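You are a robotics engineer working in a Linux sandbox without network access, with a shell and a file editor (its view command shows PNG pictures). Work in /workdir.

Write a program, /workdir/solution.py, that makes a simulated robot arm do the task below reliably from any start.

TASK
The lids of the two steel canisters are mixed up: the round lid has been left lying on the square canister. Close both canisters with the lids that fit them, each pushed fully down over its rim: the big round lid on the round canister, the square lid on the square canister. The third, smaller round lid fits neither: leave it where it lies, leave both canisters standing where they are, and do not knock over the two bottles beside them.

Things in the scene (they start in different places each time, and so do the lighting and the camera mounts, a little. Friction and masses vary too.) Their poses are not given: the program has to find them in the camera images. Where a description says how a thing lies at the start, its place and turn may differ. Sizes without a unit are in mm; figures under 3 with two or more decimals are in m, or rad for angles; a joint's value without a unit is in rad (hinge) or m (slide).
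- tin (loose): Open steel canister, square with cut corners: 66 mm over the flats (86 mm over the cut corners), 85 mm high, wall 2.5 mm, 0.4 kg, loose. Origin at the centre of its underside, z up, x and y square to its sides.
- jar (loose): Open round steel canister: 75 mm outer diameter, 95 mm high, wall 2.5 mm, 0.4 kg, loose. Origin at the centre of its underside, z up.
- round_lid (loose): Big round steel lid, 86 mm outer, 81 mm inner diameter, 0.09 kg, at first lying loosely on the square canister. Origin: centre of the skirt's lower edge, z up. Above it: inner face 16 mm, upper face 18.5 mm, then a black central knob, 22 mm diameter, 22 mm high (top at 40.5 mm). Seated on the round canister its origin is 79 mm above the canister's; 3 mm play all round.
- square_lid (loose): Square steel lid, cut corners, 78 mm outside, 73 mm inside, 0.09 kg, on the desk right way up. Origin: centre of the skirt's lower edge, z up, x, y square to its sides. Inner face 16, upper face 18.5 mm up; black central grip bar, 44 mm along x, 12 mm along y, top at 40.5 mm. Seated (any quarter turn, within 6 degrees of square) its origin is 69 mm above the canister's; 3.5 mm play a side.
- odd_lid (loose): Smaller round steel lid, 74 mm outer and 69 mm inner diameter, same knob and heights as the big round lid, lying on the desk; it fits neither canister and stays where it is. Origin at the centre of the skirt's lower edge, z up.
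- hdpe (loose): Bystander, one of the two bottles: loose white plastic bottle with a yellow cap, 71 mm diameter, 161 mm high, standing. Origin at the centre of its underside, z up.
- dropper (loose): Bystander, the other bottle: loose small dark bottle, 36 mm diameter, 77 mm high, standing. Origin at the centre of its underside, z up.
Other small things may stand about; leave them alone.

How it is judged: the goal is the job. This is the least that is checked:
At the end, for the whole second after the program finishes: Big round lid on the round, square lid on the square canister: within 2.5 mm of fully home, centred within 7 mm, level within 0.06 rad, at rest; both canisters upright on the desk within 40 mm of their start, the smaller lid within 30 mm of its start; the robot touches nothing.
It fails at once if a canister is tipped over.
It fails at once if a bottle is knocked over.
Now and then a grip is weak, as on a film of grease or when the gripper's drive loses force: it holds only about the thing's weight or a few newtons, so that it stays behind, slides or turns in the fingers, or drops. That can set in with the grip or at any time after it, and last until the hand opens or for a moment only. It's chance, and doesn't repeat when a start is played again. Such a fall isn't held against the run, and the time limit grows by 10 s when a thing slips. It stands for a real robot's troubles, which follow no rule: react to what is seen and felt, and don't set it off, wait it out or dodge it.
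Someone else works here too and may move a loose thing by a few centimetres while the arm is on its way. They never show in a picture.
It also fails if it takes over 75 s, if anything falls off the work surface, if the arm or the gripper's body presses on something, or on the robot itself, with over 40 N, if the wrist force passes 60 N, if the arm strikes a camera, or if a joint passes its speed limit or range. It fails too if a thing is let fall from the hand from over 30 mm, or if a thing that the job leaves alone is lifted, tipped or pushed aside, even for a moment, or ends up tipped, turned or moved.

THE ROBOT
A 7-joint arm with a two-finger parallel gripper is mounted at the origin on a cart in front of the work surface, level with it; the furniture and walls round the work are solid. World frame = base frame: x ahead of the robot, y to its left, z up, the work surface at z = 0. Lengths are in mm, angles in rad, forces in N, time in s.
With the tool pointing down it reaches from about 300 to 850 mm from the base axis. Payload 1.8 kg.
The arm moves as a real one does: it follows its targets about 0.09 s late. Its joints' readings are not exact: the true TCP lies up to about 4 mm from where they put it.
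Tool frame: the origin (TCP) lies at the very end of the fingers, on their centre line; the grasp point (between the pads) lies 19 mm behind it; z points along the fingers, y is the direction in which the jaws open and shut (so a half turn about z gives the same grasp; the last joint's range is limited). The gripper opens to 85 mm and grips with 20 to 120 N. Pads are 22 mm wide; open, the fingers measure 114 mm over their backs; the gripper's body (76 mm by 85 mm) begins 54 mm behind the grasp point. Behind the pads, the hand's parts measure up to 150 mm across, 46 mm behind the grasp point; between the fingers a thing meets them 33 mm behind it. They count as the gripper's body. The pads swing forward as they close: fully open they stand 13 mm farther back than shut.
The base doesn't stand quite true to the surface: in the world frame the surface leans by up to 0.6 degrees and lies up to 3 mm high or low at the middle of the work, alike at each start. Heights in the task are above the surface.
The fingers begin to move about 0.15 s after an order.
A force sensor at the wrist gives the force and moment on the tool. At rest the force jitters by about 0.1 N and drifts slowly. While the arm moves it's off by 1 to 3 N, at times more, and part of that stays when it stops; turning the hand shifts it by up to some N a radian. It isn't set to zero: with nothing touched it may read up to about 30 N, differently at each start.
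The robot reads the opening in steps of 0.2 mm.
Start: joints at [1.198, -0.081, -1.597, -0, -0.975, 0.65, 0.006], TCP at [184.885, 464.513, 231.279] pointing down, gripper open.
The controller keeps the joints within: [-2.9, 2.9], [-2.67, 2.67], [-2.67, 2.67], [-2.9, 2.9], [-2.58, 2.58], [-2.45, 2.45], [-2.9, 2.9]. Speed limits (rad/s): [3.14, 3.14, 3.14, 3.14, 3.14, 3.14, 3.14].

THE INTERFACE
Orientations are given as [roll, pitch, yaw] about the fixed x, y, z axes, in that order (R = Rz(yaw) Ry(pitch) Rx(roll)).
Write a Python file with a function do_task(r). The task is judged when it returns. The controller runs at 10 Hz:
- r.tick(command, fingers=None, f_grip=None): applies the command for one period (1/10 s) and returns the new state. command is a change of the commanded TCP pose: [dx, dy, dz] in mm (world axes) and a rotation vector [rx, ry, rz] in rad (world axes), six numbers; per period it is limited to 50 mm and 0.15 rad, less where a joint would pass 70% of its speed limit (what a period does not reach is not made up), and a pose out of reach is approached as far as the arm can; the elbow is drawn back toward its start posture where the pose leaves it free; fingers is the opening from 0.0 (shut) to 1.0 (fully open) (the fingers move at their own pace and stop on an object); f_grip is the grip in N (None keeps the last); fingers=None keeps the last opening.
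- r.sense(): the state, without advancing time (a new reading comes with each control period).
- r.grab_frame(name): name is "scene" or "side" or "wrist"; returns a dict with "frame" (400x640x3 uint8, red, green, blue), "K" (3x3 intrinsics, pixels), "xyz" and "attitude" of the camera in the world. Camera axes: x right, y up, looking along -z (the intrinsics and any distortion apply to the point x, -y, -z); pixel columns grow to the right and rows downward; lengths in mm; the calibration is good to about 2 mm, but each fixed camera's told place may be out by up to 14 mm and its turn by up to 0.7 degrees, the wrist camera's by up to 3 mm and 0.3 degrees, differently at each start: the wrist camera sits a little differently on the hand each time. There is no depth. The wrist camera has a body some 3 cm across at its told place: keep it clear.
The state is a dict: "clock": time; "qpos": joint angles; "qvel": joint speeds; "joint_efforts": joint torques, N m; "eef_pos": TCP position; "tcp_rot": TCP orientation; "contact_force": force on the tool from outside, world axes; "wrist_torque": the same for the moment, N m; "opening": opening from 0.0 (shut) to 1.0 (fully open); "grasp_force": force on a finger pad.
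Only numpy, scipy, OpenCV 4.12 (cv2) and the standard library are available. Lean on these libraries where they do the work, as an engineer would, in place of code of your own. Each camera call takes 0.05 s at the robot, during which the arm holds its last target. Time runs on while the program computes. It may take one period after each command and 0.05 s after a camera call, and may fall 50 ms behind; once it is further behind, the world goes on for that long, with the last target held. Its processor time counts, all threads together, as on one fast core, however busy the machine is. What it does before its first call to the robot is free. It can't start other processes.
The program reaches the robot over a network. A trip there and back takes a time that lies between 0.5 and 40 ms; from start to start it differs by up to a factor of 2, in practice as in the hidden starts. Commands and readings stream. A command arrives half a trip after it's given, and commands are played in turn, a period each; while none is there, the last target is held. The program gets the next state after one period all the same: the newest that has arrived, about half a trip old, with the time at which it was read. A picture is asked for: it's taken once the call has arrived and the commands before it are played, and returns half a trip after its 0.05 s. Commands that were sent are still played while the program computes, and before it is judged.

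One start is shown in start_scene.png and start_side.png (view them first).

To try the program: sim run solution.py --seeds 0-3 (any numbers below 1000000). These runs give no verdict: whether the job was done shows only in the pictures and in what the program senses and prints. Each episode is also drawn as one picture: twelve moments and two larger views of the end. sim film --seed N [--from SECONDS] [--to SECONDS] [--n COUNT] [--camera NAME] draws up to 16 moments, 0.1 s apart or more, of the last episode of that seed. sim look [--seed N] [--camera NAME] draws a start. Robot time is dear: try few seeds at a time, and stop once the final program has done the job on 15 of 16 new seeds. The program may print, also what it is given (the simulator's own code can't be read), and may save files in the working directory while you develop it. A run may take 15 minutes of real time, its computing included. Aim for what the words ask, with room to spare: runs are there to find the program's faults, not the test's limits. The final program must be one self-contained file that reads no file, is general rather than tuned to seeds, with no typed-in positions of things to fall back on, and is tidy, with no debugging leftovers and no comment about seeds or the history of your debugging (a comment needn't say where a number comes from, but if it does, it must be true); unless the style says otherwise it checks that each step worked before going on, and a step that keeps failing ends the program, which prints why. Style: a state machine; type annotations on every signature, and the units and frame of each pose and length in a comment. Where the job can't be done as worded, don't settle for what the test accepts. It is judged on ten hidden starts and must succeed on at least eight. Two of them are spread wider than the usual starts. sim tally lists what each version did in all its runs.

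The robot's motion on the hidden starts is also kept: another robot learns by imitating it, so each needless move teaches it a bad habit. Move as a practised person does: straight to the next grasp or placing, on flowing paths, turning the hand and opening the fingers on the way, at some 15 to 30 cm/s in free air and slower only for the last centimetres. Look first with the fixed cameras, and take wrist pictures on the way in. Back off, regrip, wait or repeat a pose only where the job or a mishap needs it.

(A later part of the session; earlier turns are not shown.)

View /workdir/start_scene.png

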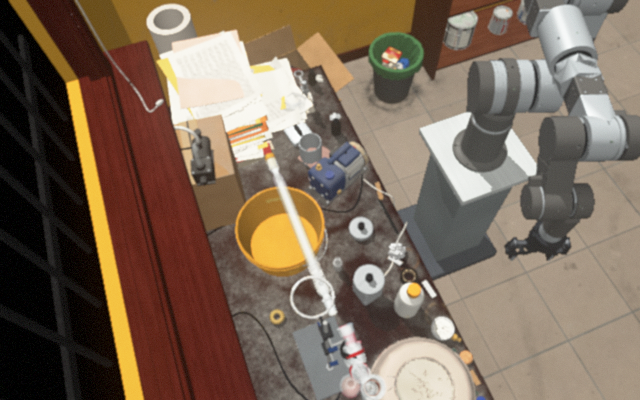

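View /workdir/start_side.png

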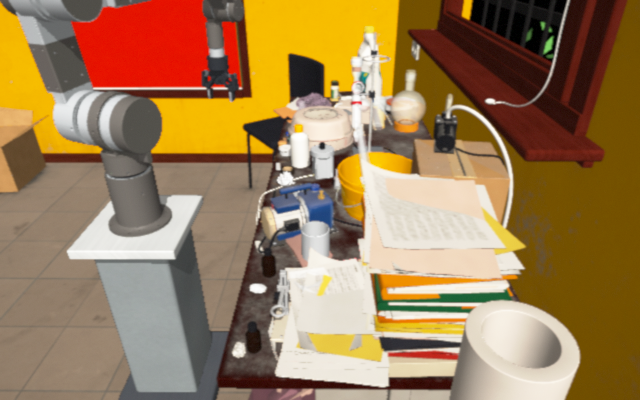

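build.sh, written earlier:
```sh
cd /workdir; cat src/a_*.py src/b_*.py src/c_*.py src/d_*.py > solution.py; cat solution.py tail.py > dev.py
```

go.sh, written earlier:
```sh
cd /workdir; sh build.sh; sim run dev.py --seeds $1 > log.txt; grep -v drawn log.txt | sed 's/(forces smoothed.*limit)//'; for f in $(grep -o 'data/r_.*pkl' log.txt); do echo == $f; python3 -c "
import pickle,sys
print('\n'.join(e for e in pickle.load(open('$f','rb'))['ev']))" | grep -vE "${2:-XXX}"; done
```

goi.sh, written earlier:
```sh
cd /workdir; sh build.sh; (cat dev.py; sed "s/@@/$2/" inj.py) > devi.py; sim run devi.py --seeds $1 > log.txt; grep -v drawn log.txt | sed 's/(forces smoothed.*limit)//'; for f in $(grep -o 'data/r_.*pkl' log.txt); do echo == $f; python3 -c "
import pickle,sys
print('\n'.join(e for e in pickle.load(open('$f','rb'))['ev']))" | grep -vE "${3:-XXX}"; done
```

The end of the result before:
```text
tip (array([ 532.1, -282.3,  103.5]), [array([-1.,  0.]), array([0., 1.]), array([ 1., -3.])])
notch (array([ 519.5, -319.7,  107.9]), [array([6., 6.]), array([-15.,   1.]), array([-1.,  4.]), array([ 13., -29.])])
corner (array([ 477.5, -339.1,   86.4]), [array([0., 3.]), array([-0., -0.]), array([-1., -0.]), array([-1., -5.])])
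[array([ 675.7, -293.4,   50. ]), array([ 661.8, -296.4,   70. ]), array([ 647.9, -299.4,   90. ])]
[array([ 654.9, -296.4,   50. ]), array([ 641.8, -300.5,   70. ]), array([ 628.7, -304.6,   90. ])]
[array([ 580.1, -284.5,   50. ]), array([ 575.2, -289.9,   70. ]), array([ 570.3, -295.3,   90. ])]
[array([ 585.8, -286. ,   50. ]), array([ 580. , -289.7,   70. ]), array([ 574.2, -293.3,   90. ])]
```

```bash
cd /workdir && export OPENBLAS_NUM_THREADS=1; cat > e.py <<'E'
from ed import *
sub(A,[("""
WORK_AREA =""","""# Corners of the loose sheets that jut out over the desk from the low paper stack (mm, world).
JUTTING_SHEETS = np.array([[532.0, -282.0, 103.0], [660.0, -297.0, 72.0], [660.0, -400.0, 85.0],
                           [505.0, -370.0, 100.0]])

WORK_AREA =""")])
rep(C,"def hide_tube(","XXXXEND","") if False else None
s=open(C).read(); i=s.index("def hide_tube(")
s=s[:i]+'''def hide_overhangs(view: View) -> None:
    """Mark what the glass tube and the jutting sheets cover; things on the desk may lie under them."""
    x, y, z, _, _, _, half_length, _, radius = GLASS_TUBE
    ends = np.array([-0.75, 0.75]) * radius
    tube = box_points(x + ends, y + np.linspace(-1, 1, 12) * (half_length + radius), z + ends)
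    for points in (tube, JUTTING_SHEETS):
        ahead = points[transform(view.to_camera, points)[:, 2] > 25]
        if len(ahead):
            view.hide(ahead, 3)


'''
open(C,'w').write(s)
sub(B,[("""        found = [fit(scene, shape, pose, Estimate(pose, spread(10, 1, 0.005, 0.2)), (2.5, 1.5))
                 for pose in candidates(scene, shape, WORK_AREA, z, 7)]
""","""        count = 30 if shape is SQUARE_LID else 7    # half hidden, its outline is a faint one
        found = [fit(scene, shape, pose, Estimate(pose, spread(10, 1, 0.005, 0.2)), (2.5, 1.5))
                 for pose in candidates(scene, shape, WORK_AREA, z, count)]
"""),
("""        fits.append(found)
""","""        if shape is SQUARE_LID:
            score -= [1.5 * face_tint(scene, shape, e.pose) for e in found]
        fits.append(found)
"""),
("""def wall_mottle(""",'''def face_tint(view: View, lid: Shape, pose: Pose) -> float:
    """How far from grey the picture is where the lid's upper face would be at this pose."""
    face = np.c_[0.75 * lid.outline.points, np.full(len(lid.outline.points), LID_FACE)]
    return float(abs(np.median(sample(view.tones, view.project(transform(pose, face)))[:, 1])))


def wall_mottle(''')])
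sub(D,[("hide_tube(view)","hide_overhangs(view)"),
('''    def search(self, view: View, shape: Shape) -> Estimate | None:
        """Look for a thing anywhere in a picture; a lid may lie tilted, and on top of something."""
        area = np.clip(around(view.camera[:2, 3], 300.0), *WORK_AREA)
        if not shape.grip:
            return self.best_of(view, shape, [fit(view, shape, pose, loose_prior(shape, pose, 3.5, 0.008))
                                              for pose in candidates(view, shape, area, 0.0, 6)])
        fits = [fit(view, shape, pose, loose_prior(shape, pose, 20.0, 0.25), (12.0, 8.0, 6.0, 4.0, 3.0, 2.0))
                for z in (-15.0, 10.0, 35.0, 70.0, 90.0, 115.0)     # mm
                for pose in candidates(view, shape, area, z, 4)]
        supports = self.obstacles(shape)
        return self.best_of(view, shape, [
            e for e in fits if e.quality > 0.6 and e.seen > 0.6 and tilt_of(e.pose) < 0.8
            and (e.pose[2, 3] < 40 or distance_to(supports, e.pose[:3, 3]) < 25)])
''','''    def search(self, view: View, tcp: Pose, shape: Shape) -> bool:
        """Look for the thing anywhere in a picture and take its pose; False if it is not seen."""
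        area = np.clip(around(view.camera[:2, 3], 300.0), *WORK_AREA)
        if shape.grip:      # a fallen lid may lie tilted, and on top of something
            reaches = (12.0, 8.0, 6.0, 4.0, 3.0, 2.0)   # pixels
            fits = [fit(view, shape, pose, loose_prior(shape, pose, 20.0, 0.25), reaches)
                    for z in (-15.0, 10.0, 35.0, 70.0, 90.0, 115.0)     # mm
                    for pose in candidates(view, shape, area, z, 4)]
            supports = self.obstacles(shape)
            fits = [e for e in fits if e.quality > 0.6 and e.seen > 0.6 and tilt_of(e.pose) < 0.8
                    and (e.pose[2, 3] < 40 or distance_to(supports, e.pose[:3, 3]) < 25)]
        else:
            fits = [fit(view, shape, pose, loose_prior(shape, pose, 3.5, 0.008))
                    for pose in candidates(view, shape, area, 0.0, 6)]
        found = self.best_of(view, shape, fits)
        if found is not None:
            found.covariance += spread(2, 2, 0.01, 0)
            self.things[shape] = Thing(shape, found, tcp)
        return found is not None
'''),
('''        shape = self.missing
        thing = self.bench.things[shape]
''','''        shape, bench = self.missing, self.bench
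        ways = (bench.search, bench.track) if shape.grip else (bench.track, bench.search)
'''),
('''            if shape.grip or not self.bench.track(view, tcp, shape):
                found = self.bench.search(view, shape)
                if found is None:
                    continue
                found.covariance += spread(2, 2, 0.01, 0)
                thing.estimate, thing.seen_from = found, tcp
''','''            if not any(way(view, tcp, shape) for way in ways):
                continue
''')])
sub('tail.py',[("""def _se(s,v,view,sh):
""","""def _se(s,v,view,tcp,sh):
    v=v and s.things[sh].estimate
""")])
E
python3 e.py; sh build.sh; cat > t9.py <<'E'
import pickle,glob,time
from solution import *
np.set_printoptions(precision=1,suppress=True)
L=pickle.load(open('data/r_228710860.pkl','rb')); F=L['frames']
ims=[]
for i in (11,12,13,14):
    v=View(F[i]); hide_overhangs(v)
    p=make_pose((540,-274,-2),(0,0,1.17))
    e=fit(v,SQUARE_LID,p,loose_prior(SQUARE_LID,p,3.5,.008)); print(e.pose[:3,3],e.quality,e.seen,shows_grip(v,SQUARE_LID,e.pose))
    im=F[i]['frame'][...,::-1].copy(); im[v.clear==0,0]=0; ims.append(im)
cv2.imwrite('pics/s.png',np.vstack([np.hstack(ims[:2]),np.hstack(ims[2:])]))
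S=[(L['frames'][0],L['frames'][1]) for L in (pickle.load(open(f,'rb')) for f in sorted(glob.glob('data/r_2287*.pkl')))]+[(d['scene'],d['side']) for d in (pickle.load(open(f,'rb')) for f in sorted(glob.glob('data/p_*.pkl')))]
for a,b in S:
    t=time.process_time(); P,w,d=survey(View(a),View(b)); print('%.2f'%(time.process_time()-t),*[p[:2,3].round() for p in P.values()],w,d)
E
python3 t9.py
```

View /workdir/pics/s.png

```text
[ 539.6 -274.8   -2.6] 0.9559937231522754 0.5648148148148148 True
[ 539.2 -274.6   -2.4] 0.9616535361324038 0.49074074074074076 True
[ 538.7 -273.9   -2.2] 0.7429959451431757 0.4074074074074074 True
[ 539.9 -274.5   -0.8] 0.44897926304213426 0.24545454545454545 True
0.71 [ 529. -267.] [477. 133.] [418. 501.] [543. 258.] [530. 370.] [ 420. -245.]
0.61 [587. 325.] [ 543. -268.] [541. 130.] [ 432. -231.] [495. 420.] [ 435.  -402.5]
0.64 [561. 358.] [ 670. -136.] [497. 127.] [ 459. -225.] [477.5 437.5] [ 550. -280.]
0.41 [590. 310.] [544. 119.] [ 596. -240.] [ 463. -270.] [525. 420.] [565.  392.5]
0.37 [ 532. -219.] [ 655. -142.] [512. 113.] [624. 309.] [477.5 442.5] [ 420.  -332.5]
0.38 [504. 213.] [523.  96.] [ 426. -258.] [ 420. -273.] [517.5 392.5] [ 535. -215.]
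0.38 [ 504. -297.] [546.  92.] [ 610. -202.] [536. 220.] [530.  357.5] [ 632.5 -292.5]
0.39 [607. 351.] [ 582. -150.] [474. 134.] [ 491. -237.] [512.5 435. ] [ 420.  -177.5]
0.38 [ 463. -304.] [532. 132.] [ 726. -177.] [565. 338.] [460.  412.5] [ 592.5 -255. ]
0.37 [543. 313.] [ 689. -156.] [511. 134.] [ 563. -275.] [472.5 440. ] [ 487.5 -222.5]
0.40 [ 404. -281.] [485. 181.] [ 574. -202.] [566. 434.] [517.5 350. ] [ 472.5 -200. ]
0.38 [564. 391.] [ 637. -170.] [522. 153.] [ 534. -200.] [420. 410.] [ 432.5 -280. ]
0.39 [531. 306.] [ 668. -119.] [558. 147.] [ 536. -170.] [510. 420.] [ 457.5 -297.5]
0.38 [567. 331.] [ 599. -198.] [473.  84.] [ 451. -267.] [467.5 387.5] [ 402.5 -357.5]
0.36 [ 526. -188.] [ 631. -154.] [507. 177.] [561. 327.] [457.5 427.5] [ 490.  -292.5]
0.36 [536. 269.] [508.  61.] [427. 490.] [ 545. -199.] [487.5 407.5] [ 487.5 -277.5]
0.36 [ 522. -237.] [513. 142.] [ 670. -143.] [580. 293.] [480. 410.] [ 432.5 -390. ]
0.35 [ 441. -237.] [481.  71.] [ 554. -194.] [530. 294.] [430.  427.5] [ 517.5 -290. ]
0.34 [ 536. -178.] [499. 173.] [ 600. -261.] [641. 308.] [530.  352.5] [ 460. -230.]
0.35 [574. 314.] [ 660. -154.] [506. 157.] [ 476. -200.] [482.5 442.5] [ 580. -215.]
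0.34 [532. 316.] [547. 138.] [ 621. -206.] [ 481. -280.] [552.5 422.5] [ 592.5 -282.5]
0.55 [ 545. -199.] [527. 214.] [743. 285.] [597. 336.] [537.5 410. ] [ 472.5 -220. ]
0.59 [ 445. -237.] [ 578. -231.] [530. 134.] [581. 376.] [460.  427.5] [507.5 470. ]
0.51 [ 553. -273.] [ 648. -152.] [517. 155.] [608. 365.] [535. 445.] [ 465.  -207.5]
0.37 [ 467. -247.] [504.  75.] [ 570. -177.] [538. 271.] [552.5 375. ] [ 617.5 -242.5]
0.37 [533. 255.] [533.  86.] [414. 500.] [ 496. -255.] [490.  432.5] [ 590.  -227.5]
0.36 [544. 275.] [ 577. -179.] [506. 142.] [ 435. -212.] [487.5 407.5] [ 405.  -312.5]
0.35 [ 472. -252.] [ 583. -178.] [468. 130.] [581. 377.] [465.  437.5] [ 405. -390.]
0.36 [ 538. -237.] [481. 121.] [407. 499.] [569. 414.] [452.5 417.5] [ 417.5 -197.5]
0.36 [551. 330.] [490.  89.] [ 533. -244.] [ 422. -229.] [470.  432.5] [ 427.5 -320. ]
0.36 [ 564. -242.] [560. 148.] [ 604. -132.] [501. 427.] [537.5 312.5] [ 430. -270.]
0.36 [570. 301.] [ 680. -132.] [512. 119.] [ 470. -232.] [530. 440.] [ 630.  -262.5]
0.36 [511. 285.] [528. 147.] [ 552. -145.] [ 503. -246.] [450. 450.] [ 402.5 -262.5]
0.47 [583. 342.] [ 536. -216.] [523. 114.] [ 425. -301.] [447.5 402.5] [ 587.5 -297.5]
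0.38 [ 530. -210.] [ 670. -175.] [511. 135.] [544. 252.] [465.  412.5] [ 477.5 -317.5]
0.52 [525. 266.] [529. 145.] [ 643. -160.] [ 530. -197.] [525. 390.] [ 435. -280.]
0.59 [ 532. -253.] [510. 103.] [395. 493.] [569. 392.] [420. 405.] [ 452.5 -305. ]
0.61 [ 487. -207.] [490. 154.] [ 569. -297.] [578. 310.] [482.5 395. ] [ 457.5 -317.5]
0.60 [ 407. -283.] [483.  56.] [ 526. -274.] [624. 281.] [547.5 362.5] [ 492.5 -342.5]
0.59 [534. 334.] [490. 106.] [ 652. -190.] [ 549. -268.] [475.  432.5] [512.5 390. ]
0.63 [573. 404.] [460. 146.] [ 590. -253.] [ 460. -269.] [512.5 315. ] [ 400.  -337.5]
0.59 [ 531. -263.] [492.  86.] [ 615. -151.] [545. 278.] [470. 410.] [370. 305.]
0.60 [536. 379.] [505.  84.] [ 562. -295.] [ 451. -320.] [420.  397.5] [ 500. -235.]
0.59 [ 478. -231.] [ 629. -170.] [484. 121.] [605. 373.] [502.5 425. ] [437.5 370. ]
```

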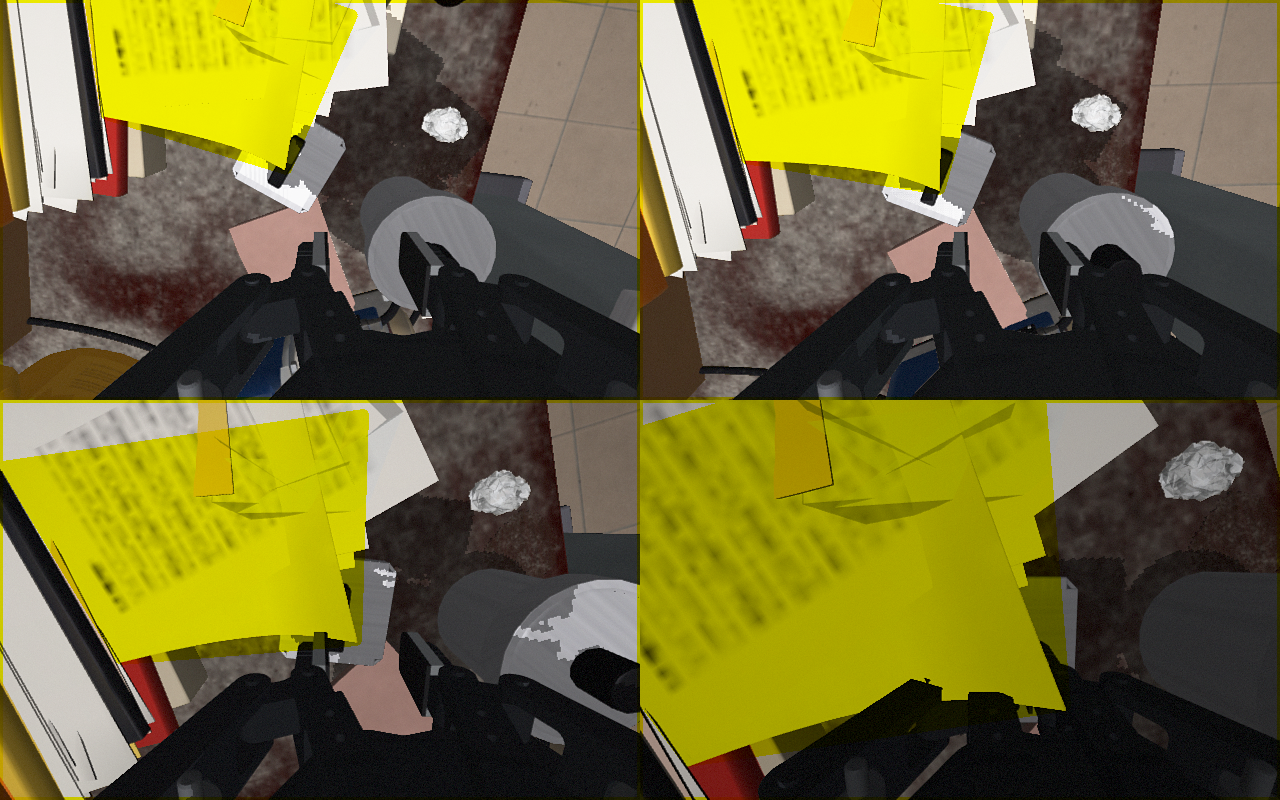

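```bash
cd /workdir && sh go.sh 111 'held|track.*True|->'; sh goi.sh 113 "{'round':1,'square':'aim'}" 'held|track.*True'
```

```text
seed 111: ran (18.64 s, 0.33 s of it while the program computed)
  peaks : {'wrist_N': 14.25, 'joint_speed': 0.36}
  printed:
    Both canisters are closed.
    /workdir/data/r_228979243.pkl
1 run
== data/r_228979243.pkl
0.00 plan round lid [560.74 357.58 108.52   3.14   0.     0.  ] w21 skew 0.0 crowd 0 len 444 T 2.2 top 235 minclear 21
3.50 plan round canister [ 468.36 -228.75  126.97    3.14    0.02   -1.04] w20 skew 0.0 crowd 0 len 681 T 3.1 top 212 minclear 16
8.22   tin turn [567.3 351.7   0. ] rpy[ 0.   0.  30.6]
8.22 plan square lid [ 681.02 -137.48   29.17    3.14    0.54   -2.8 ] w44 skew 0.0 crowd 5 len 331 T 2.4 top 161 minclear 15
8.80   f11 home round lid True [ 459.3 -234.4   77.5] rpy[  0.2  -0.5 -59.4] rel [ 0.1 -0.4  1.3] q0.84 seen0.78
11.42 plan square canister [565.97 355.16 119.6    3.13   0.5   -1.05] w42 skew 0.0 crowd 10 len 773 T 3.4 top 257 minclear 17
17.25   f18 home square lid True [570.3 350.   64.2] rpy[   1.1    0.8 -148.2] rel [ 1.7 -1.5 -1.8] q0.86 seen0.98
seed 113: ran (24.92 s, 1.27 s of it while the program computed)
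  peaks : {'wrist_N': 6.29, 'joint_speed': 0.54}
  printed:
    4.4 s: the round lid slipped out of the hand.
    8.3 s: the round lid was not seen on the way in.
    13.4 s: the round lid was not seen on the way in.
    17.6 s: the round lid was not seen on the way in.
    23.5 s: the round lid was not seen on the way in.
    Giving up: the round lid was not seen on the way in 4 times.
    /workdir/data/r_229041928.pkl
1 run
== data/r_229041928.pkl
0.00 plan round lid [586.56 324.76 108.52   3.14   0.     0.  ] w21 skew 0.0 crowd 5 len 476 T 2.3 top 232 minclear 14
3.02 REACH -> GRASP tcp [597.2 323.8 118.4] err [1.6 1.3 8.9] open 45.3
3.42 GRASP -> CARRY tcp [596.3 323.  107.5] err [0.7 0.5 1. ] open 20.0
3.42 plan round canister [ 441.8  -231.    126.92    3.16    0.01   -1.05] w20 skew 0.0 crowd 0 len 651 T 3.0 top 210 minclear 11
4.42 MISHAP the round lid slipped out of the hand
5.33   f7 search round lid False
5.33   f7 track round lid False [592.9 308.3  85. ] rpy[-1.3 -0.6  0.1] q0.94 seen0.94 sd [0.2 0.2 0.5] tcp [570. 303. 202.]
6.68   f8 search round lid ('[478.2 457.3  -2.7] rpy[13.2 12.   1.5]', 0.61, 1.0)
6.68   f8 home round lid False [478.2 457.3  -2.7] rpy[13.2 12.   1.5] rel [ 37.3 687.6 -81.7] q0.61 seen1.00
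6.68 FIND -> REACH tcp [501.1 280.4 289.6] err [ 1.1  0.4 -0.4] open 34.0
6.68 plan round lid [483.99 448.32  23.27   3.36   0.19   1.64] w22 skew 0.0 crowd 294 len 381 T 2.2 top 290 minclear -5
7.76   f9 track round lid False [478.2 457.3  -2.7] rpy[13.2 12.   1.5] q0.61 seen1.00 sd [2.3 2.2 3.4] tcp [502. 382. 257.]
8.35   f10 track round lid False [478.2 457.3  -2.7] rpy[13.2 12.   1.5] q0.61 seen1.00 sd [2.3 2.2 3.4] tcp [504. 453. 177.]
8.35 MISHAP the round lid was not seen on the way in
9.45   f11 search round lid False
9.45   f11 track round lid False [478.2 457.3  -2.7] rpy[13.2 12.   1.5] q0.61 seen1.00 sd [2.3 2.2 3.4] tcp [483. 438. 215.]
11.57   f12 search round lid False
11.57   f12 home round lid False [482.8 450.9  -2.3] rpy[13.1 11.9  2.9] rel [ 41.9 681.2 -81.3] q0.62 seen1.00
11.57 FIND -> REACH tcp [500.1 283.2 289.3] err [ 0.1  3.2 -0.7] open 45.7
11.57 plan round lid [487.71 442.24  24.04   3.43   0.28   1.3 ] w22 skew 0.0 crowd 374 len 361 T 2.3 top 290 minclear -16
12.41 plan round lid [483.   432.11  23.95   3.44  -0.3    0.34] w22 skew 0.0 crowd 378 len 295 T 1.6 top 232 minclear -22
12.80   f14 track round lid False [474.4 436.7  -2.4] rpy[13.  11.9  4.2] q0.63 seen1.00 sd [0.8 0.6 1.8] tcp [506. 383. 215.]
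13.39   f15 track round lid False [474.4 436.7  -2.4] rpy[13.  11.9  4.2] q0.63 seen1.00 sd [0.8 0.6 1.8] tcp [429. 384. 114.]
13.39 MISHAP the round lid was not seen on the way in
14.29   f16 search round lid False
14.29   f16 track round lid False [474.4 436.7  -2.4] rpy[13.  11.9  4.2] q0.63 seen1.00 sd [0.8 0.6 1.8] tcp [424. 400. 115.]
16.12   f17 search round lid ('[479.1 457.   -1.9] rpy[13.  10.5  1.3]', 0.63, 1.0)
16.12   f17 home round lid False [479.1 457.   -1.9] rpy[13.  10.5  1.3] rel [ 38.2 687.3 -80.9] q0.63 seen1.00
16.12 FIND -> REACH tcp [499.4 281.1 288.8] err [-0.6  1.1 -1.2] open 45.5
16.12 plan round lid [483.06 448.28  24.54   3.41   0.27   1.27] w22 skew 0.0 crowd 338 len 364 T 2.0 top 290 minclear -12
16.96   f18 track round lid False [479.1 457.   -1.9] rpy[13.  10.5  1.3] q0.63 seen1.00 sd [2.4 2.2 3.3] tcp [511. 362. 240.]
17.55   f19 track round lid False [479.1 457.   -1.9] rpy[13.  10.5  1.3] q0.63 seen1.00 sd [2.4 2.2 3.3] tcp [519. 452. 149.]
17.55 MISHAP the round lid was not seen on the way in
19.44   f20 search round lid False
19.44   f20 track round lid False [479.1 457.   -1.9] rpy[13.  10.5  1.3] q0.63 seen1.00 sd [2.4 2.2 3.3] tcp [410. 435. 119.]
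21.56   f21 search round lid ('[479.  457.1  -1.2] rpy[13.4 10.8  1.4]', 0.6, 1.0)
21.56   f21 home round lid False [479.  457.1  -1.2] rpy[13.4 10.8  1.4] rel [ 38.1 687.3 -80.2] q0.60 seen1.00
21.56 FIND -> REACH tcp [499.6 280.4 289.7] err [-0.4  0.4 -0.3] open 45.7
21.56 plan round lid [483.2  448.15  25.16   3.42   0.27   1.27] w22 skew 0.0 crowd 332 len 369 T 2.1 top 290 minclear -12
22.62 plan round lid [481.57 422.84  28.68   3.44  -0.31   0.31] w22 skew 0.0 crowd 293 len 272 T 1.5 top 223 minclear -11
23.02   f23 track round lid False [473.4 427.6   2.2] rpy[12.9 11.2  2.6] q0.67 seen1.00 sd [0.6 0.5 1.9] tcp [500. 397. 198.]
23.51   f24 track round lid False [473.4 427.6   2.2] rpy[12.9 11.2  2.6] q0.67 seen1.00 sd [0.6 0.5 1.9] tcp [431. 388. 120.]
23.51 MISHAP the round lid was not seen on the way in
```

```bash
cd /workdir && export OPENBLAS_NUM_THREADS=1; python3 show.py data/r_229041928.pkl 7 8 9 11 | tail -1;  python3 show.py data/r_229041928.pkl t 3.3 5 >/tmp/tt; tail -20 /tmp/tt
```

View /workdir/pics/s.png

```text
23.51 MISHAP the round lid was not seen on the way in
22.62 plan round lid [481.57 422.84  28.68   3.44  -0.31   0.31] w22 skew 0.0 crowd 293 len 272 T 1.5 top 223 minclear -11
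23.02   f23 track round lid False [473.4 427.6   2.2] rpy[12.9 11.2  2.6] q0.67 seen1.00 sd [0.6 0.5 1.9] tcp [500. 397. 198.]
23.51   f24 track round lid False [473.4 427.6   2.2] rpy[12.9 11.2  2.6] q0.67 seen1.00 sd [0.6 0.5 1.9] tcp [431. 388. 120.]
23.51 MISHAP the round lid was not seen on the way in
3.33 [595.6 322.5 106.5] v  0 w0.00 [0.1 0.5 0.7] F [-5.3  0.9 -4.5] T [ 228.     3.7 -321.1] op 30.9 gf 0.0
3.42 [595.6 322.5 106.5] v  0 w0.00 [0.5 0.6 1.1] F [-5.7  1.1 -4.6] T [ 220.5   11.  -335.3] op 20.0 gf 44.0
3.62 [595.6 322.5 109.5] v 30 w0.00 [ 0.6  0.4 -2.1] F [-5.5  1.3 -3.8] T [ 243.3   26.4 -334.3] op 20.0 gf 44.2
3.73 [595.5 322.3 117.4] v 80 w0.00 [  0.7   0.6 -10. ] F [-5.4  1.5 -5.1] T [ 260.    15.  -325.2] op 20.6 gf 29.0
3.83 [593.5 316.7 129.2] v132 w0.00 [ -0.1   4.6 -21.6] F [-5.9  1.4 -5.7] T [ 269.3    3.5 -337.4] op 25.9 gf 0.0
3.92 [588.6 303.2 141. ] v185 w0.02 [  1.7  13.5 -22.7] F [-6.8  1.7 -6. ] T [ 281.8   55.7 -337.8] op 25.4 gf 0.1
4.03 [580.8 281.6 150.4] v249 w0.04 [ 12.1  26.8 -10.6] F [-4.3  3.9 -2.7] T [ 310.2  -53.9 -339.9] op 11.5 gf 0.0
4.12 [574.9 265.3 156.1] v182 w0.04 [11.5 23.2 -3.2] F [-6.7  1.1 -4.3] T [ 261.8   -2.3 -342.2] op 0.2 gf 0.0
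4.22 [571.9 256.9 158.8] v 93 w0.02 [ 7.8 11.9  1. ] F [-5.1  0.3 -3.4] T [ 174.4  -15.9 -325.6] op 0.6 gf 0.0
4.33 [571.9 256.9 158.8] v  0 w0.00 [4.5 1.3 4.7] F [-5.3  0.4 -4.2] T [ 214.5  -40.  -329.6] op 14.4 gf 0.0
4.42 [571.9 256.9 158.8] v  0 w0.00 [ 2.5 -1.1  3.1] F [-5.2  0.8 -4.5] T [ 230.6  -54.2 -332.1] op 29.4 gf 0.0
4.53 [571.9 256.9 161.8] v 30 w0.00 [ 1.3 -1.  -1.1] F [-6.   1.1 -4.5] T [ 220.5  -11.2 -344.2] op 34.0 gf 0.0
4.62 [571.9 258.8 169. ] v 75 w0.00 [ 1.1 -2.8 -8. ] F [-5.   1.1 -4.5] T [ 244.5  -37.2 -324.4] op 34.0 gf 0.0
4.72 [571.9 263.9 179.6] v117 w0.00 [ -2.3  -9.1 -17.6] F [-5.6  0.6 -6. ] T [ 188.1  -14.4 -319.2] op 34.0 gf 0.0
4.83 [571.8 272.1 189.4] v128 w0.00 [ -1.  -12.2 -16.2] F [-5.2  1.  -5. ] T [ 233.9  -38.9 -347.2] op 34.0 gf 0.0
4.92 [571.8 281.2 196.2] v114 w0.00 [  1.  -11.8  -8.5] F [-5.2  0.5 -5.1] T [ 230.4  -39.4 -333.2] op 34.0 gf 0.0
```

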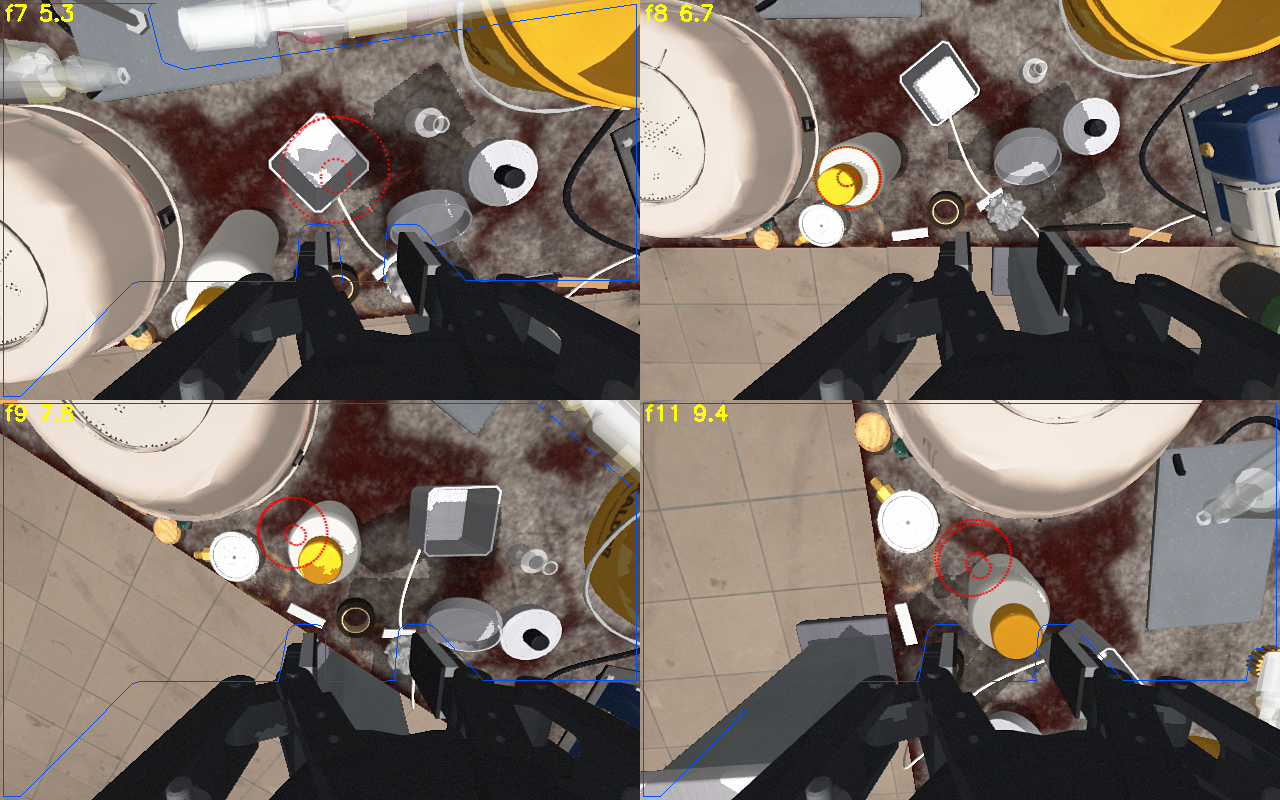

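```bash
cd /workdir && export OPENBLAS_NUM_THREADS=1; cat > e.py <<'E'
from ed import *
sub(B,[('''    """Mean log brightness where a lid's knob or bar should be."""''','''    """Mean log level of the brightest colour where a lid's black knob or bar should be."""'''),
("return float(sample(view.tones, view.project(transform(pose, points)))[:, 0].mean())","return float(sample(view.log_rgb, view.project(transform(pose, points))).max(1).mean())")])
E
python3 e.py; sh build.sh; cat > t10.py <<'E'
import pickle,glob
from solution import *
np.set_printoptions(precision=2,suppress=True)
SH={s.name:s for s in (ROUND_LID,SQUARE_LID)}
R=[]
for f in sorted(glob.glob('data/r_*.pkl')):
    L=pickle.load(open(f,'rb'))
    for i,fr in enumerate(L['frames']):
        for n,p,ok in fr['draw']:
            if n in SH and ok and 'clear' in fr:
                v=View(fr); sh=SH[n]
                c=np.unpackbits(fr['clear']).reshape(400,640)
                if not sample(c,v.project(transform(p,np.array([[0,0,31.5]]))))[0]: continue
                face=np.c_[0.85*sh.outline.points,np.full(len(sh.outline.points),LID_FACE)]
                t=np.percentile(sample(v.tones,v.project(transform(p,face)))[:,0],70)
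                R.append((round(t-grip_brightness(v,sh,p),2),f,i,n))
R.sort(); print(len(R)); print(*R[:12],sep='\n')
L=pickle.load(open('data/r_229041928.pkl','rb'))
for i in (8,17,21):
    n,p,ok=L['frames'][i]['draw'][0]; print(shows_grip(View(L['frames'][i]),ROUND_LID,p))
E
python3 t10.py; python3 t9.py | tail -44 | cut -c6- > /tmp/new; wc -l /tmp/new
cat > t11.py <<'E'
import pickle,glob
import solution as m, numpy as np
old=lambda view,shape,pose: 0.0 if not shape.grip else float(m.sample(view.tones, view.project(m.transform(pose, np.c_[0.7 * shape.grip.points, np.full(len(shape.grip.points), 31.5)])))[:, 0].mean())
new=m.grip_brightness
for k,f in enumerate(sorted(glob.glob('data/p_*.pkl'))):
    d=pickle.load(open(f,'rb')); y=[]
    for g in (old,new):
        m.grip_brightness=g; y.append(m.yaw_of(m.survey(m.View(d['scene']),m.View(d['side']))[0][m.SQUARE_LID]))
    if abs(m.wrap(y[0]-y[1],np.pi))>.05: print(k,y)
E
python3 t11.py
```

```text
177
(np.float32(0.02), 'data/r_228710860.pkl', 13, 'square lid')
(np.float32(0.09), 'data/r_229041928.pkl', 22, 'round lid')
(np.float32(0.18), 'data/r_229041928.pkl', 13, 'round lid')
(np.float32(0.39), 'data/r_229041928.pkl', 12, 'round lid')
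(np.float32(0.76), 'data/r_227949217.pkl', 12, 'square lid')
(np.float32(0.83), 'data/r_227934271.pkl', 5, 'round lid')
(np.float32(0.85), 'data/r_228711109.pkl', 18, 'square lid')
(np.float32(0.9), 'data/r_227934271.pkl', 13, 'square lid')
(np.float32(0.91), 'data/r_228711109.pkl', 5, 'round lid')
(np.float32(0.91), 'data/r_228979243.pkl', 5, 'round lid')
(np.float32(0.93), 'data/r_226957969.pkl', 4, 'round lid')
(np.float32(0.93), 'data/r_226957969.pkl', 12, 'square lid')
False
False
False
44 /tmp/new
```

```bash
cd /workdir && sed -i 's/np.percentile(tones, 70) - 0.35/np.percentile(tones, 70) - 0.5/' src/b_vision.py; sh goi.sh 110,113 "{'round':'aim','square':1}" 'held|track.*True'
```

```text
seed 110: ran (26.59 s, 0.4 s of it while the program computed)
  peaks : {'wrist_N': 19.36, 'joint_speed': 0.49}
  printed:
    10.1 s: the round canister did not take the lid.
    17.4 s: the square lid slipped out of the hand.
    Both canisters are closed.
    /workdir/data/r_229189767.pkl
seed 113: ran (29.36 s, 0.63 s of it while the program computed)
  peaks : {'wrist_N': 14.83, 'joint_speed': 0.47}
  printed:
    7.7 s: the round canister did not take the lid.
    15.0 s: the square lid slipped out of the hand.
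    22.5 s: the square canister did not take the lid.
    Both canisters are closed.
    /workdir/data/r_229189656.pkl
2 run
== data/r_229189767.pkl
0.00 plan round lid [ 528.76 -266.6   108.51    3.14    0.     -0.  ] w21 skew 0.0 crowd 0 len 852 T 3.7 top 231 minclear 25
3.81 plan round lid [ 524.65 -280.13  109.68    3.14    0.     -0.  ] w21 skew 0.0 crowd 3 len 254 T 1.5 top 184 minclear 24
5.65 REACH -> GRASP tcp [ 523.4 -279.7  121. ] err [-1.   0.5  6.6] open 45.3
6.05 GRASP -> CARRY tcp [ 524.9 -280.3  109.9] err [ 0.5 -0.1  0.5] open 20.0
6.05 plan round canister [548.01 244.97 126.16   3.16   0.01   0.79] w20 skew 0.0 crowd 0 len 601 T 2.8 top 207 minclear 16
9.29 CARRY -> SEAT tcp [548.9 251.  131.9] err [2.3 0.6 7. ] open 20.0
10.09 MISHAP the round canister did not take the lid
11.38 FIND -> CARRY tcp [508.9 194.3 192.2] err [0.4 1.2 0.1] open 20.0
11.38 plan round canister [539.58 250.53 122.78   3.15  -0.     0.79] w20 skew 0.0 crowd 0 len 104 T 1.0 top 192 minclear 25
12.55 CARRY -> SEAT tcp [543.1 252.2 136.3] err [3.2 1.5 9.3] open 20.0
13.65 SEAT -> RELEASE tcp [540.2 250.9 101.7] err [0.3 0.1 3.5] open 20.0
13.95   tin turn [ 524.4 -280.2    0. ] rpy[ 0.  0. 79.]
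13.95 RELEASE -> REACH tcp [539.  250.3  98.9] err [-0.9 -0.4 -3.5] open 33.6
13.95 plan square lid [475.15 119.47  23.54   3.14   0.     1.61] w12 skew 0.0 crowd 0 len 260 T 1.6 top 152 minclear 12
14.61   f17 home round lid True [541.4 250.3  77.9] rpy[-0.8  1.  45.1] rel [1.3 0.1 2.1] q0.98 seen0.88
15.96 REACH -> GRASP tcp [472.7 123.5  31.5] err [-0.6  0.2  6.6] open 35.9
16.36 GRASP -> CARRY tcp [474.4 123.4  21.2] err [1.1 0.1 0.5] open 10.8
16.36 plan square canister [ 524.17 -279.22  115.62    3.14   -0.01   -0.19] w11 skew 0.0 crowd 10 len 571 T 2.7 top 204 minclear 17
17.35 MISHAP the square lid slipped out of the hand
18.05   f21 search square lid ('[470.6 122.4  -3.2] rpy[-0.9  2.  92.3]', 0.98, 1.0)
18.05   f21 home square lid False [470.6 122.4  -3.2] rpy[-0.9  2.  92.3] rel [-53.8 402.6 -72.2] q0.98 seen1.00
18.05 FIND -> REACH tcp [472.9  99.9 122.5] err [-0.9 -0.3  4. ] open 24.8
18.05 plan square lid [470.64 122.37  20.31   3.14   0.     1.61] w12 skew 0.0 crowd 0 len 102 T 0.9 top 118 minclear 25
19.45 REACH -> GRASP tcp [470.9 122.3  28.5] err [ 0.  -0.3  5.3] open 35.9
19.85 GRASP -> CARRY tcp [472.1 122.8  20.9] err [1.2 0.2 0.6] open 10.8
19.85 plan square canister [ 523.71 -279.41  115.56    3.16   -0.02   -0.19] w11 skew 0.0 crowd 10 len 566 T 2.7 top 202 minclear 17
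22.89 CARRY -> SEAT tcp [ 526.7 -280.8  130. ] err [ 2.7 -1.3  9.7] open 10.8
24.09 SEAT -> RELEASE tcp [ 524.3 -279.6   92.3] err [ 0.3 -0.1  3.3] open 10.8
24.39 RELEASE -> WITHDRAW tcp [ 523.3 -279.1   89.8] err [-0.7  0.4 -3.2] open 24.4
25.19   f27 home square lid True [ 525.8 -281.3   68.2] rpy[-0.2 -0.1 -9. ] rel [ 1.1 -1.1 -1.2] q0.98 seen0.52
25.19 WITHDRAW -> DONE tcp [ 523.2 -280.6  165.3] err [ 1.2 -0.4 -2.6] open 24.8
== data/r_229189656.pkl
0.00 plan round lid [586.56 324.76 108.52   3.14   0.     0.  ] w21 skew 0.0 crowd 5 len 476 T 2.3 top 236 minclear 14
3.32 REACH -> GRASP tcp [597.5 324.  118.7] err [1.9 1.4 9.2] open 45.3
3.72 GRASP -> CARRY tcp [596.1 323.3 107.6] err [0.6 0.7 1. ] open 20.0
3.72 plan round canister [ 448.81 -230.81  126.78    3.16    0.01   -1.05] w20 skew 0.0 crowd 0 len 651 T 3.0 top 205 minclear 11
7.09 CARRY -> SEAT tcp [ 438.9 -233.7  135.9] err [-0.1  0.6  6.9] open 20.0
7.69 MISHAP the round canister did not take the lid
8.99 FIND -> CARRY tcp [ 385.5 -189.3  193.1] err [ 1.3 -1.9  0.9] open 20.0
8.99 plan round canister [ 431.99 -233.85  124.27    3.16    0.01   -1.05] w20 skew 0.0 crowd 0 len 105 T 1.0 top 192 minclear 25
10.18 CARRY -> SEAT tcp [ 435.  -236.   138.1] err [ 3.1 -2.  10.1] open 20.0
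11.28 SEAT -> RELEASE tcp [ 431.9 -234.4  102.6] err [ 0.  -0.5  3.6] open 20.0
11.58   tin turn [595.6 322.6   0. ] rpy[ 0.   0.  35.1]
11.58 RELEASE -> REACH tcp [ 430.6 -233.6   99.8] err [-1.3  0.4 -3.5] open 33.4
11.58 plan square lid [ 551.72 -267.51   23.51    3.14    0.     -1.94] w12 skew 0.0 crowd 6 len 238 T 1.6 top 149 minclear 13
12.38   f14 home round lid True [ 430.3 -235.5   77.5] rpy[ -0.2  -0.5 -60.1] rel [-0.5 -2.2  1.8] q0.80 seen0.69
12.57 plan square lid [ 538.79 -275.85   23.26    3.14   -0.17   -1.97] w12 skew 0.0 crowd 12 len 83 T 0.8 top 104 minclear 24
13.57 REACH -> GRASP tcp [ 540.2 -273.9   37. ] err [1.8 0.6 9.8] open 35.9
13.97 GRASP -> CARRY tcp [ 539.6 -274.6   24.3] err [1.4 0.6 0.9] open 10.8
13.97 plan square canister [595.04 323.55 118.28   3.14  -0.17   0.61] w11 skew 0.0 crowd 0 len 782 T 3.5 top 267 minclear -5
14.96 MISHAP the square lid slipped out of the hand
15.66   f18 search square lid ('[ 532.8 -272.1   -2.6] rpy[-0.2  0.3 67.2]', 0.96, 0.81)
15.66   f18 home square lid False [ 532.8 -272.1   -2.6] rpy[-0.2  0.3 67.2] rel [ -62.8 -594.7  -71.6] q0.96 seen0.81
15.66 FIND -> REACH tcp [ 539.  -196.3  119. ] err [ 0.3 -0.3  0.5] open 24.8
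15.66 plan square lid [ 531.67 -274.71   25.36    3.14   -0.42   -1.97] w12 skew 0.0 crowd 12 len 124 T 1.1 top 118 minclear 24
17.29 REACH -> GRASP tcp [ 537.1 -269.3   39.2] err [4.9 3.3 9.3] open 35.9
17.69 GRASP -> CARRY tcp [ 532.6 -274.    27. ] err [1.  0.  0.7] open 10.8
17.69 plan square canister [597.16 324.92 120.63   3.14  -0.41   0.61] w11 skew 0.0 crowd 0 len 722 T 3.4 top 225 minclear 4
21.57 CARRY -> SEAT tcp [603.2 324.9 123.4] err [1.6 0.9 8.1] open 10.8
22.47 MISHAP the square canister did not take the lid
23.97 FIND -> CARRY tcp [478.  304.3 184. ] err [2.8 0.9 1.6] open 10.8
23.97 plan square canister [600.46 325.16 118.55   3.14  -0.42   0.61] w11 skew 0.0 crowd 0 len 163 T 1.2 top 182 minclear 25
25.55 CARRY -> SEAT tcp [602.7 326.5 131.7] err [ 2.8  1.7 10.5] open 10.8
26.85 SEAT -> RELEASE tcp [601.8 325.7  94.1] err [2.  0.9 4.6] open 10.8
27.15 RELEASE -> WITHDRAW tcp [599.7 324.8  90.4] err [-0.1 -0.  -4.4] open 24.2
27.95   f29 home square lid True [601.8 323.2  66.4] rpy[   0.5    0.4 -145. ] rel [ 4.1  0.7 -1.5] q0.97 seen0.77
27.95 WITHDRAW -> DONE tcp [577.5 309.7 162.1] err [ 2.7  2.3 -1.2] open 24.8
```

```bash
cd /workdir && export OPENBLAS_NUM_THREADS=1; python3 show.py data/r_229189656.pkl 21 22 23 24 25 26 | tail -26;  python3 show.py data/r_229189656.pkl t 21 22.6 | tail -16; python3 show.py data/r_229189656.pkl 21 22 23 24 25 26 >/dev/null
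```

View /workdir/pics/s.png

```text
17.29 REACH -> GRASP tcp [ 537.1 -269.3   39.2] err [4.9 3.3 9.3] open 35.9
17.69   f21 held [-13.9  -0.9 -25.2] rpy[ -0.  -23.7 180. ] q0.30 seen0.49
17.69 GRASP -> CARRY tcp [ 532.6 -274.    27. ] err [1.  0.  0.7] open 10.8
17.69 plan square canister [597.16 324.92 120.63   3.14  -0.41   0.61] w11 skew 0.0 crowd 0 len 722 T 3.4 top 225 minclear 4
19.89   f22 held [-14.   -0.7 -24.5] rpy[ -0.1 -23.7 179.9] q0.82 seen0.48
19.89   f22 track square canister True [596.3 319.7  -3.3] rpy[-0.7 -0.2 35.7] q0.90 seen1.00 sd [0.3 0.6 0.8] tcp [571.  91. 227.]
20.38   f23 held [-14.1  -0.5 -23.7] rpy[  -0.   -23.6 -180. ] q0.87 seen0.48
20.38   f23 track square canister True [597.4 321.5  -2.9] rpy[-0.9 -0.3 35.6] q0.85 seen1.00 sd [0.3 0.4 0.7] tcp [582. 185. 199.]
20.88   f24 held [-13.    1.2 -19.5] rpy[ -0.  -23.7 179.7] q0.79 seen0.47
20.88   f24 track square canister True [597.7 322.6  -2.6] rpy[-1.  -0.3 35.6] q0.99 seen0.56 sd [0.4 0.5 1.1] tcp [592. 277. 163.]
21.57 CARRY -> SEAT tcp [603.2 324.9 123.4] err [1.6 0.9 8.1] open 10.8
22.47   f25 held [-14.   -0.1 -23.9] rpy[ -0.1 -23.9 179.5] q0.87 seen0.48
22.47 MISHAP the square canister did not take the lid
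23.97   f26 held [-14.2  -0.7 -23.7] rpy[  -0.1  -23.9 -180. ] q0.85 seen0.48
23.97   f26 track square canister True [598.1 322.7  -0.9] rpy[-1.  -0.3 35.1] q0.87 seen1.00 sd [0.4 0.3 0.7] tcp [477. 304. 184.]
23.97 FIND -> CARRY tcp [478.  304.3 184. ] err [2.8 0.9 1.6] open 10.8
23.97 plan square canister [600.46 325.16 118.55   3.14  -0.42   0.61] w11 skew 0.0 crowd 0 len 163 T 1.2 top 182 minclear 25
24.37   f27 held [-14.1  -0.7 -23.7] rpy[  -0.1  -23.9 -180. ] q0.83 seen0.48
24.37   f27 track square canister True [598.1 322.7  -1.1] rpy[-1.  -0.3 35.1] q0.88 seen0.90 sd [0.4 0.2 0.5] tcp [486. 302. 177.]
24.76   f28 held [-14.   -0.6 -24. ] rpy[ -0.1 -24.  179.8] q0.76 seen0.48
24.76   f28 track square canister True [597.7 322.5  -1.1] rpy[-1.  -0.3 35. ] q1.00 seen0.42 sd [0.5 0.3 0.8] tcp [542. 309. 167.]
25.55 CARRY -> SEAT tcp [602.7 326.5 131.7] err [ 2.8  1.7 10.5] open 10.8
26.85 SEAT -> RELEASE tcp [601.8 325.7  94.1] err [2.  0.9 4.6] open 10.8
27.15 RELEASE -> WITHDRAW tcp [599.7 324.8  90.4] err [-0.1 -0.  -4.4] open 24.2
27.95   f29 home square lid True [601.8 323.2  66.4] rpy[   0.5    0.4 -145. ] rel [ 4.1  0.7 -1.5] q0.97 seen0.77
27.95 WITHDRAW -> DONE tcp [577.5 309.7 162.1] err [ 2.7  2.3 -1.2] open 24.8
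27.95 WITHDRAW -> DONE tcp [577.5 309.7 162.1] err [ 2.7  2.3 -1.2] open 24.8
21.07 [598.3 303.2 147.9] v152 w0.00 [ -6.  -12.1   7.1] F [-7.1  1.2 -6.6] T [ -66.5  629.6 -224.1] op 10.8 gf 47.0
21.17 [600.  313.6 140.6] v128 w0.00 [ -0.9 -14.   13.3] F [-4.4  2.  -4.7] T [  13.   348.5 -252.5] op 10.8 gf 47.0
21.27 [601.3 320.3 132.8] v104 w0.00 [-1.6 -9.1 11. ] F [-5.9  1.5 -5.6] T [ -28.3  491.4 -231.9] op 10.8 gf 47.0
21.37 [601.6 323.4 126.1] v 74 w0.00 [-2.2 -4.9  7. ] F [-5.6  2.2 -5.7] T [ -22.3  514.6 -215.8] op 10.8 gf 46.9
21.47 [601.6 324.  119.6] v 65 w0.00 [-1.  -1.3  6.7] F [-6.4  1.5 -5.4] T [ -48.3  507.4 -237.9] op 10.8 gf 46.9
21.57 [601.6 324.  115.2] v 44 w0.00 [1.6 0.9 8.1] F [-5.8  1.6 -5.6] T [ -30.8  504.6 -249.4] op 10.8 gf 46.9
21.67 [601.6 324.  113. ] v 22 w0.00 [3.7 1.5 8. ] F [-5.7  1.9 -4.9] T [ -18.2  435.3 -261.2] op 10.8 gf 47.0
21.77 [601.6 324.  112.5] v  5 w0.00 [1.4 0.4 3.2] F [-5.7  1.4 -5.9] T [ -60.7  524.8 -239.9] op 10.8 gf 47.0
21.87 [601.6 324.  112.5] v  0 w0.00 [ 0.5 -0.1  0.9] F [-6.2  1.4 -5.7] T [ -46.5  519.7 -240.6] op 10.8 gf 47.0
21.97 [601.6 324.  111.3] v 12 w0.00 [1.1 0.1 2.4] F [-5.5  1.6 -5.2] T [ -35.9  472.7 -249.2] op 10.8 gf 47.0
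22.07 [601.6 324.  109. ] v 23 w0.00 [1.1 0.1 4. ] F [-5.5  1.9 -5.2] T [ -17.7  480.8 -235.8] op 10.8 gf 47.0
22.17 [601.6 324.  105.5] v 35 w0.00 [ 0.8 -0.2  4.9] F [-5.8  1.6 -5.8] T [ -41.5  471.9 -244.8] op 10.8 gf 47.0
22.27 [601.6 324.  102. ] v 35 w0.00 [2.4 0.5 6.8] F [-6.7  1.   1.4] T [ 343.3  525.4 -208.2] op 10.8 gf 47.9
22.37 [601.6 324.  109.4] v 75 w0.00 [ 4.7  1.5 -1.3] F [-7.8 -0.1  9.4] T [ 815.6  395.7 -137.8] op 10.8 gf 49.7
22.47 [601.6 324.  109.4] v  0 w0.00 [ 4.7  1.6 -1. ] F [-6.4  1.5  5. ] T [ 728.7  243.4 -198.2] op 10.8 gf 48.7
```

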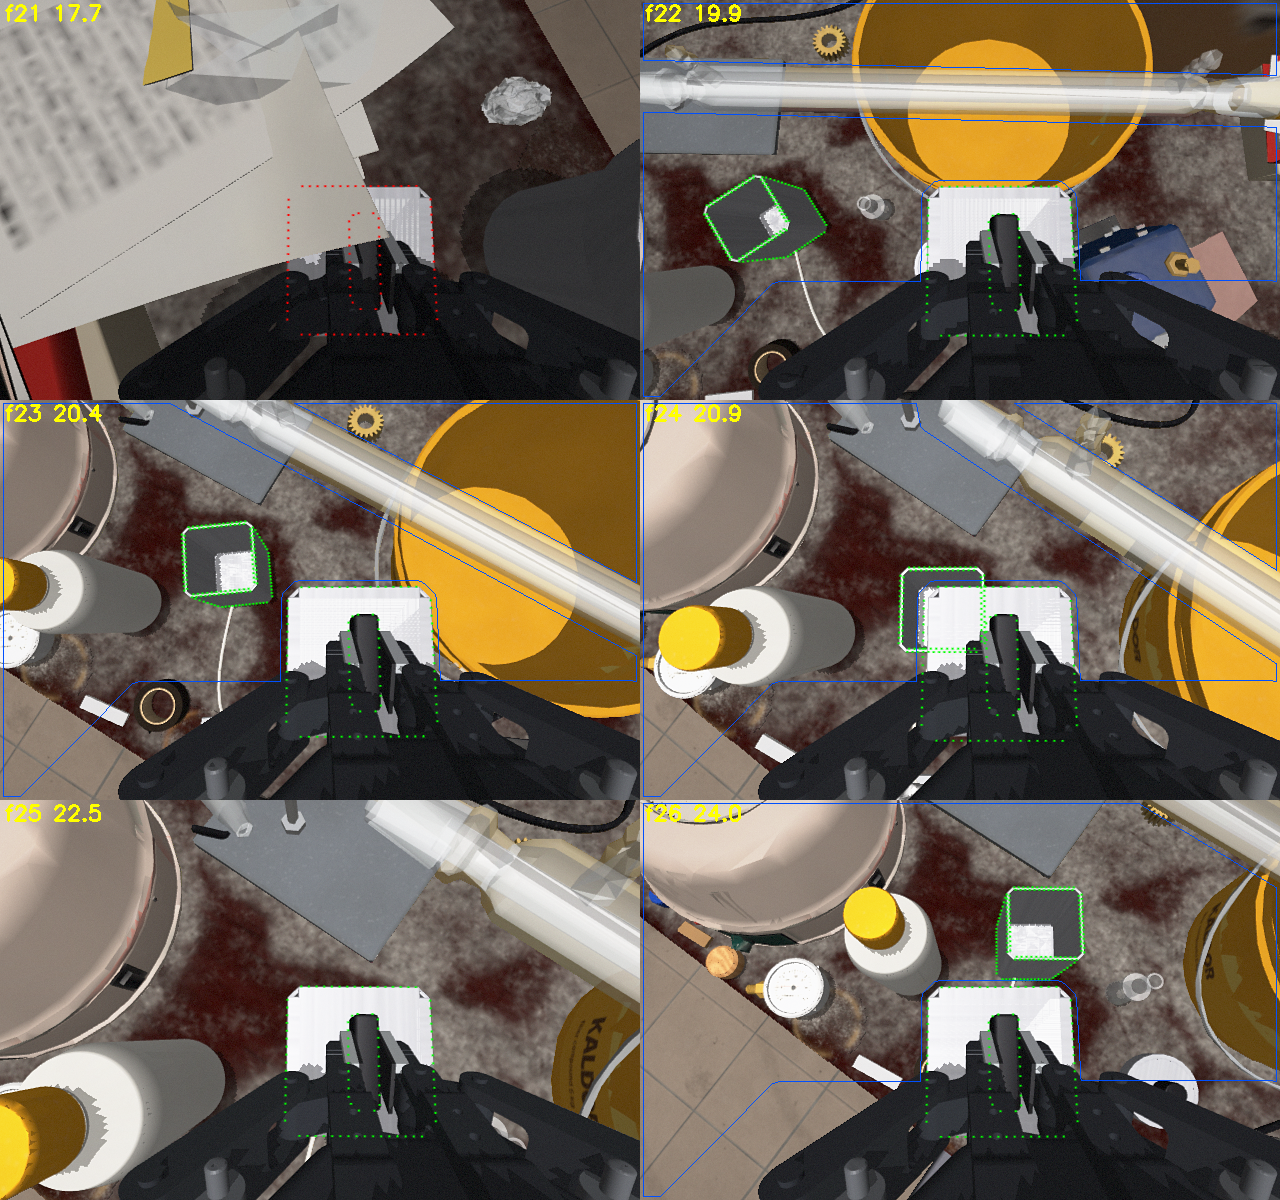

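```bash
cd /workdir && export OPENBLAS_NUM_THREADS=1; cat > t12.py <<'E'
import pickle,glob,re
from solution import *
np.set_printoptions(precision=1,suppress=True,linewidth=200)
def wide(view,tcp,lid,ih):
    to_world = np.kron(np.eye(2), tcp[:3, :3]); fits=[]
    for slide, swing in ((0, 0), (10, 0), (4, 0.2), (4, -0.2)):
        start = tcp @ make_pose((0, 0, slide), (0, swing, 0)) @ ih
        doubt = np.square([3, 2, 6, 0.005, 0.1 if fits else 0.02, 0.03 if lid.period else 0.001])
        fits.append(fit(view, lid, start, Estimate(start, to_world @ np.diag(doubt) @ to_world.T), (10.0, 6.0, 3.0, 2.0)))
        if fits[0].quality > 0.6: break
    return max(fits, key=lambda e: e.quality + 0.1 * (e is fits[0]))
def narrow(view,tcp,lid,ih):
    to_world = np.kron(np.eye(2), tcp[:3, :3]); start=tcp@ih
    doubt = np.square([1.5, 1, 2, 0.005, 0.02, 0.03 if lid.period else 0.001])
    return fit(view, lid, start, Estimate(start, to_world @ np.diag(doubt) @ to_world.T), (2.0,2.0))
n=0
for f in sorted(glob.glob('data/r_*.pkl')):
    L=pickle.load(open(f,'rb')); prev=None
    for k,e in enumerate(L['ev']):
        m=re.search(r'f(\d+) held',e)
        if not m: continue
        fr=L['frames'][int(m[1])]; v=View(fr); name,pose,_=fr['draw'][0]; lid={'round lid':ROUND_LID,'square lid':SQUARE_LID}[name]
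        st=[t[2] for t in L['ticks'] if t[2]['clock']<=fr['t']+1e-6][-1]
        first='GRASP ->' in L['ev'][k+1]
        if first:
            mount=np.linalg.inv(make_pose(st['eef_pos'],st['tcp_rot']))@v.camera
        tcp=v.camera@np.linalg.inv(mount); hide_hand(v,tcp,st['opening']*85)
        if first: ih=np.linalg.inv(tcp)@pose; continue
        a,b=wide(v,tcp,lid,ih),narrow(v,tcp,lid,ih); A,B=[np.linalg.inv(tcp)@x.pose for x in (a,b)]; n+=1
        if max(np.linalg.norm((A-ih)[:3,3]),np.linalg.norm((B-ih)[:3,3]))>1.8:
            print(f[5:],m[1],name,'wide',(A-ih)[:3,3],'%.2f'%a.quality,'narrow',(B-ih)[:3,3],'%.2f'%b.quality)
        ih=A if a.quality>b.quality+.03 else B
print(n)
E
python3 t12.py
```

```text
r_226657179.pkl 8 round lid wide [ 0.9 -0.3 -1.7] 0.81 narrow [ 0.8 -0.3 -1.6] 0.81
r_226657179.pkl 13 round lid wide [ 0.1 -0.3  6.4] 0.77 narrow [ 0.7 -0.3  1.6] 0.67
r_226957924.pkl 7 round lid wide [ 1.1 -0.1 -2.6] 0.76 narrow [ 1.  -0.1 -2.3] 0.76
r_226957969.pkl 7 round lid wide [ 0.8 -0.3 -1.9] 0.93 narrow [ 0.8 -0.2 -1.7] 0.92
r_226958422.pkl 7 round lid wide [ 2.  -0.5  4.6] 0.90 narrow [-0.3  0.1 -0.5] 0.40
r_227615179.pkl 19 square lid wide [-0.9 -0.4  2.2] 0.98 narrow [-0.8 -0.4  2. ] 0.98
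r_227699197.pkl 7 round lid wide [ 1.1 -0.3  2.1] 0.87 narrow [ 1.1 -0.2  1.8] 0.89
r_227941680.pkl 8 round lid wide [-0.6  0.9  2.5] 0.77 narrow [-0.5  0.9  1.6] 0.73
r_228103041.pkl 20 square lid wide [-0.2  0.7  1.7] 0.80 narrow [-0.   0.3  0.7] 0.79
r_228204086.pkl 8 round lid wide [ 2.  -0.  -0.3] 0.74 narrow [ 1.2 -0.2  1.1] 0.74
r_229189656.pkl 24 square lid wide [ 1.1 -1.8 -4.3] 0.76 narrow [-0.1  0.   0.5] 0.76
204
```

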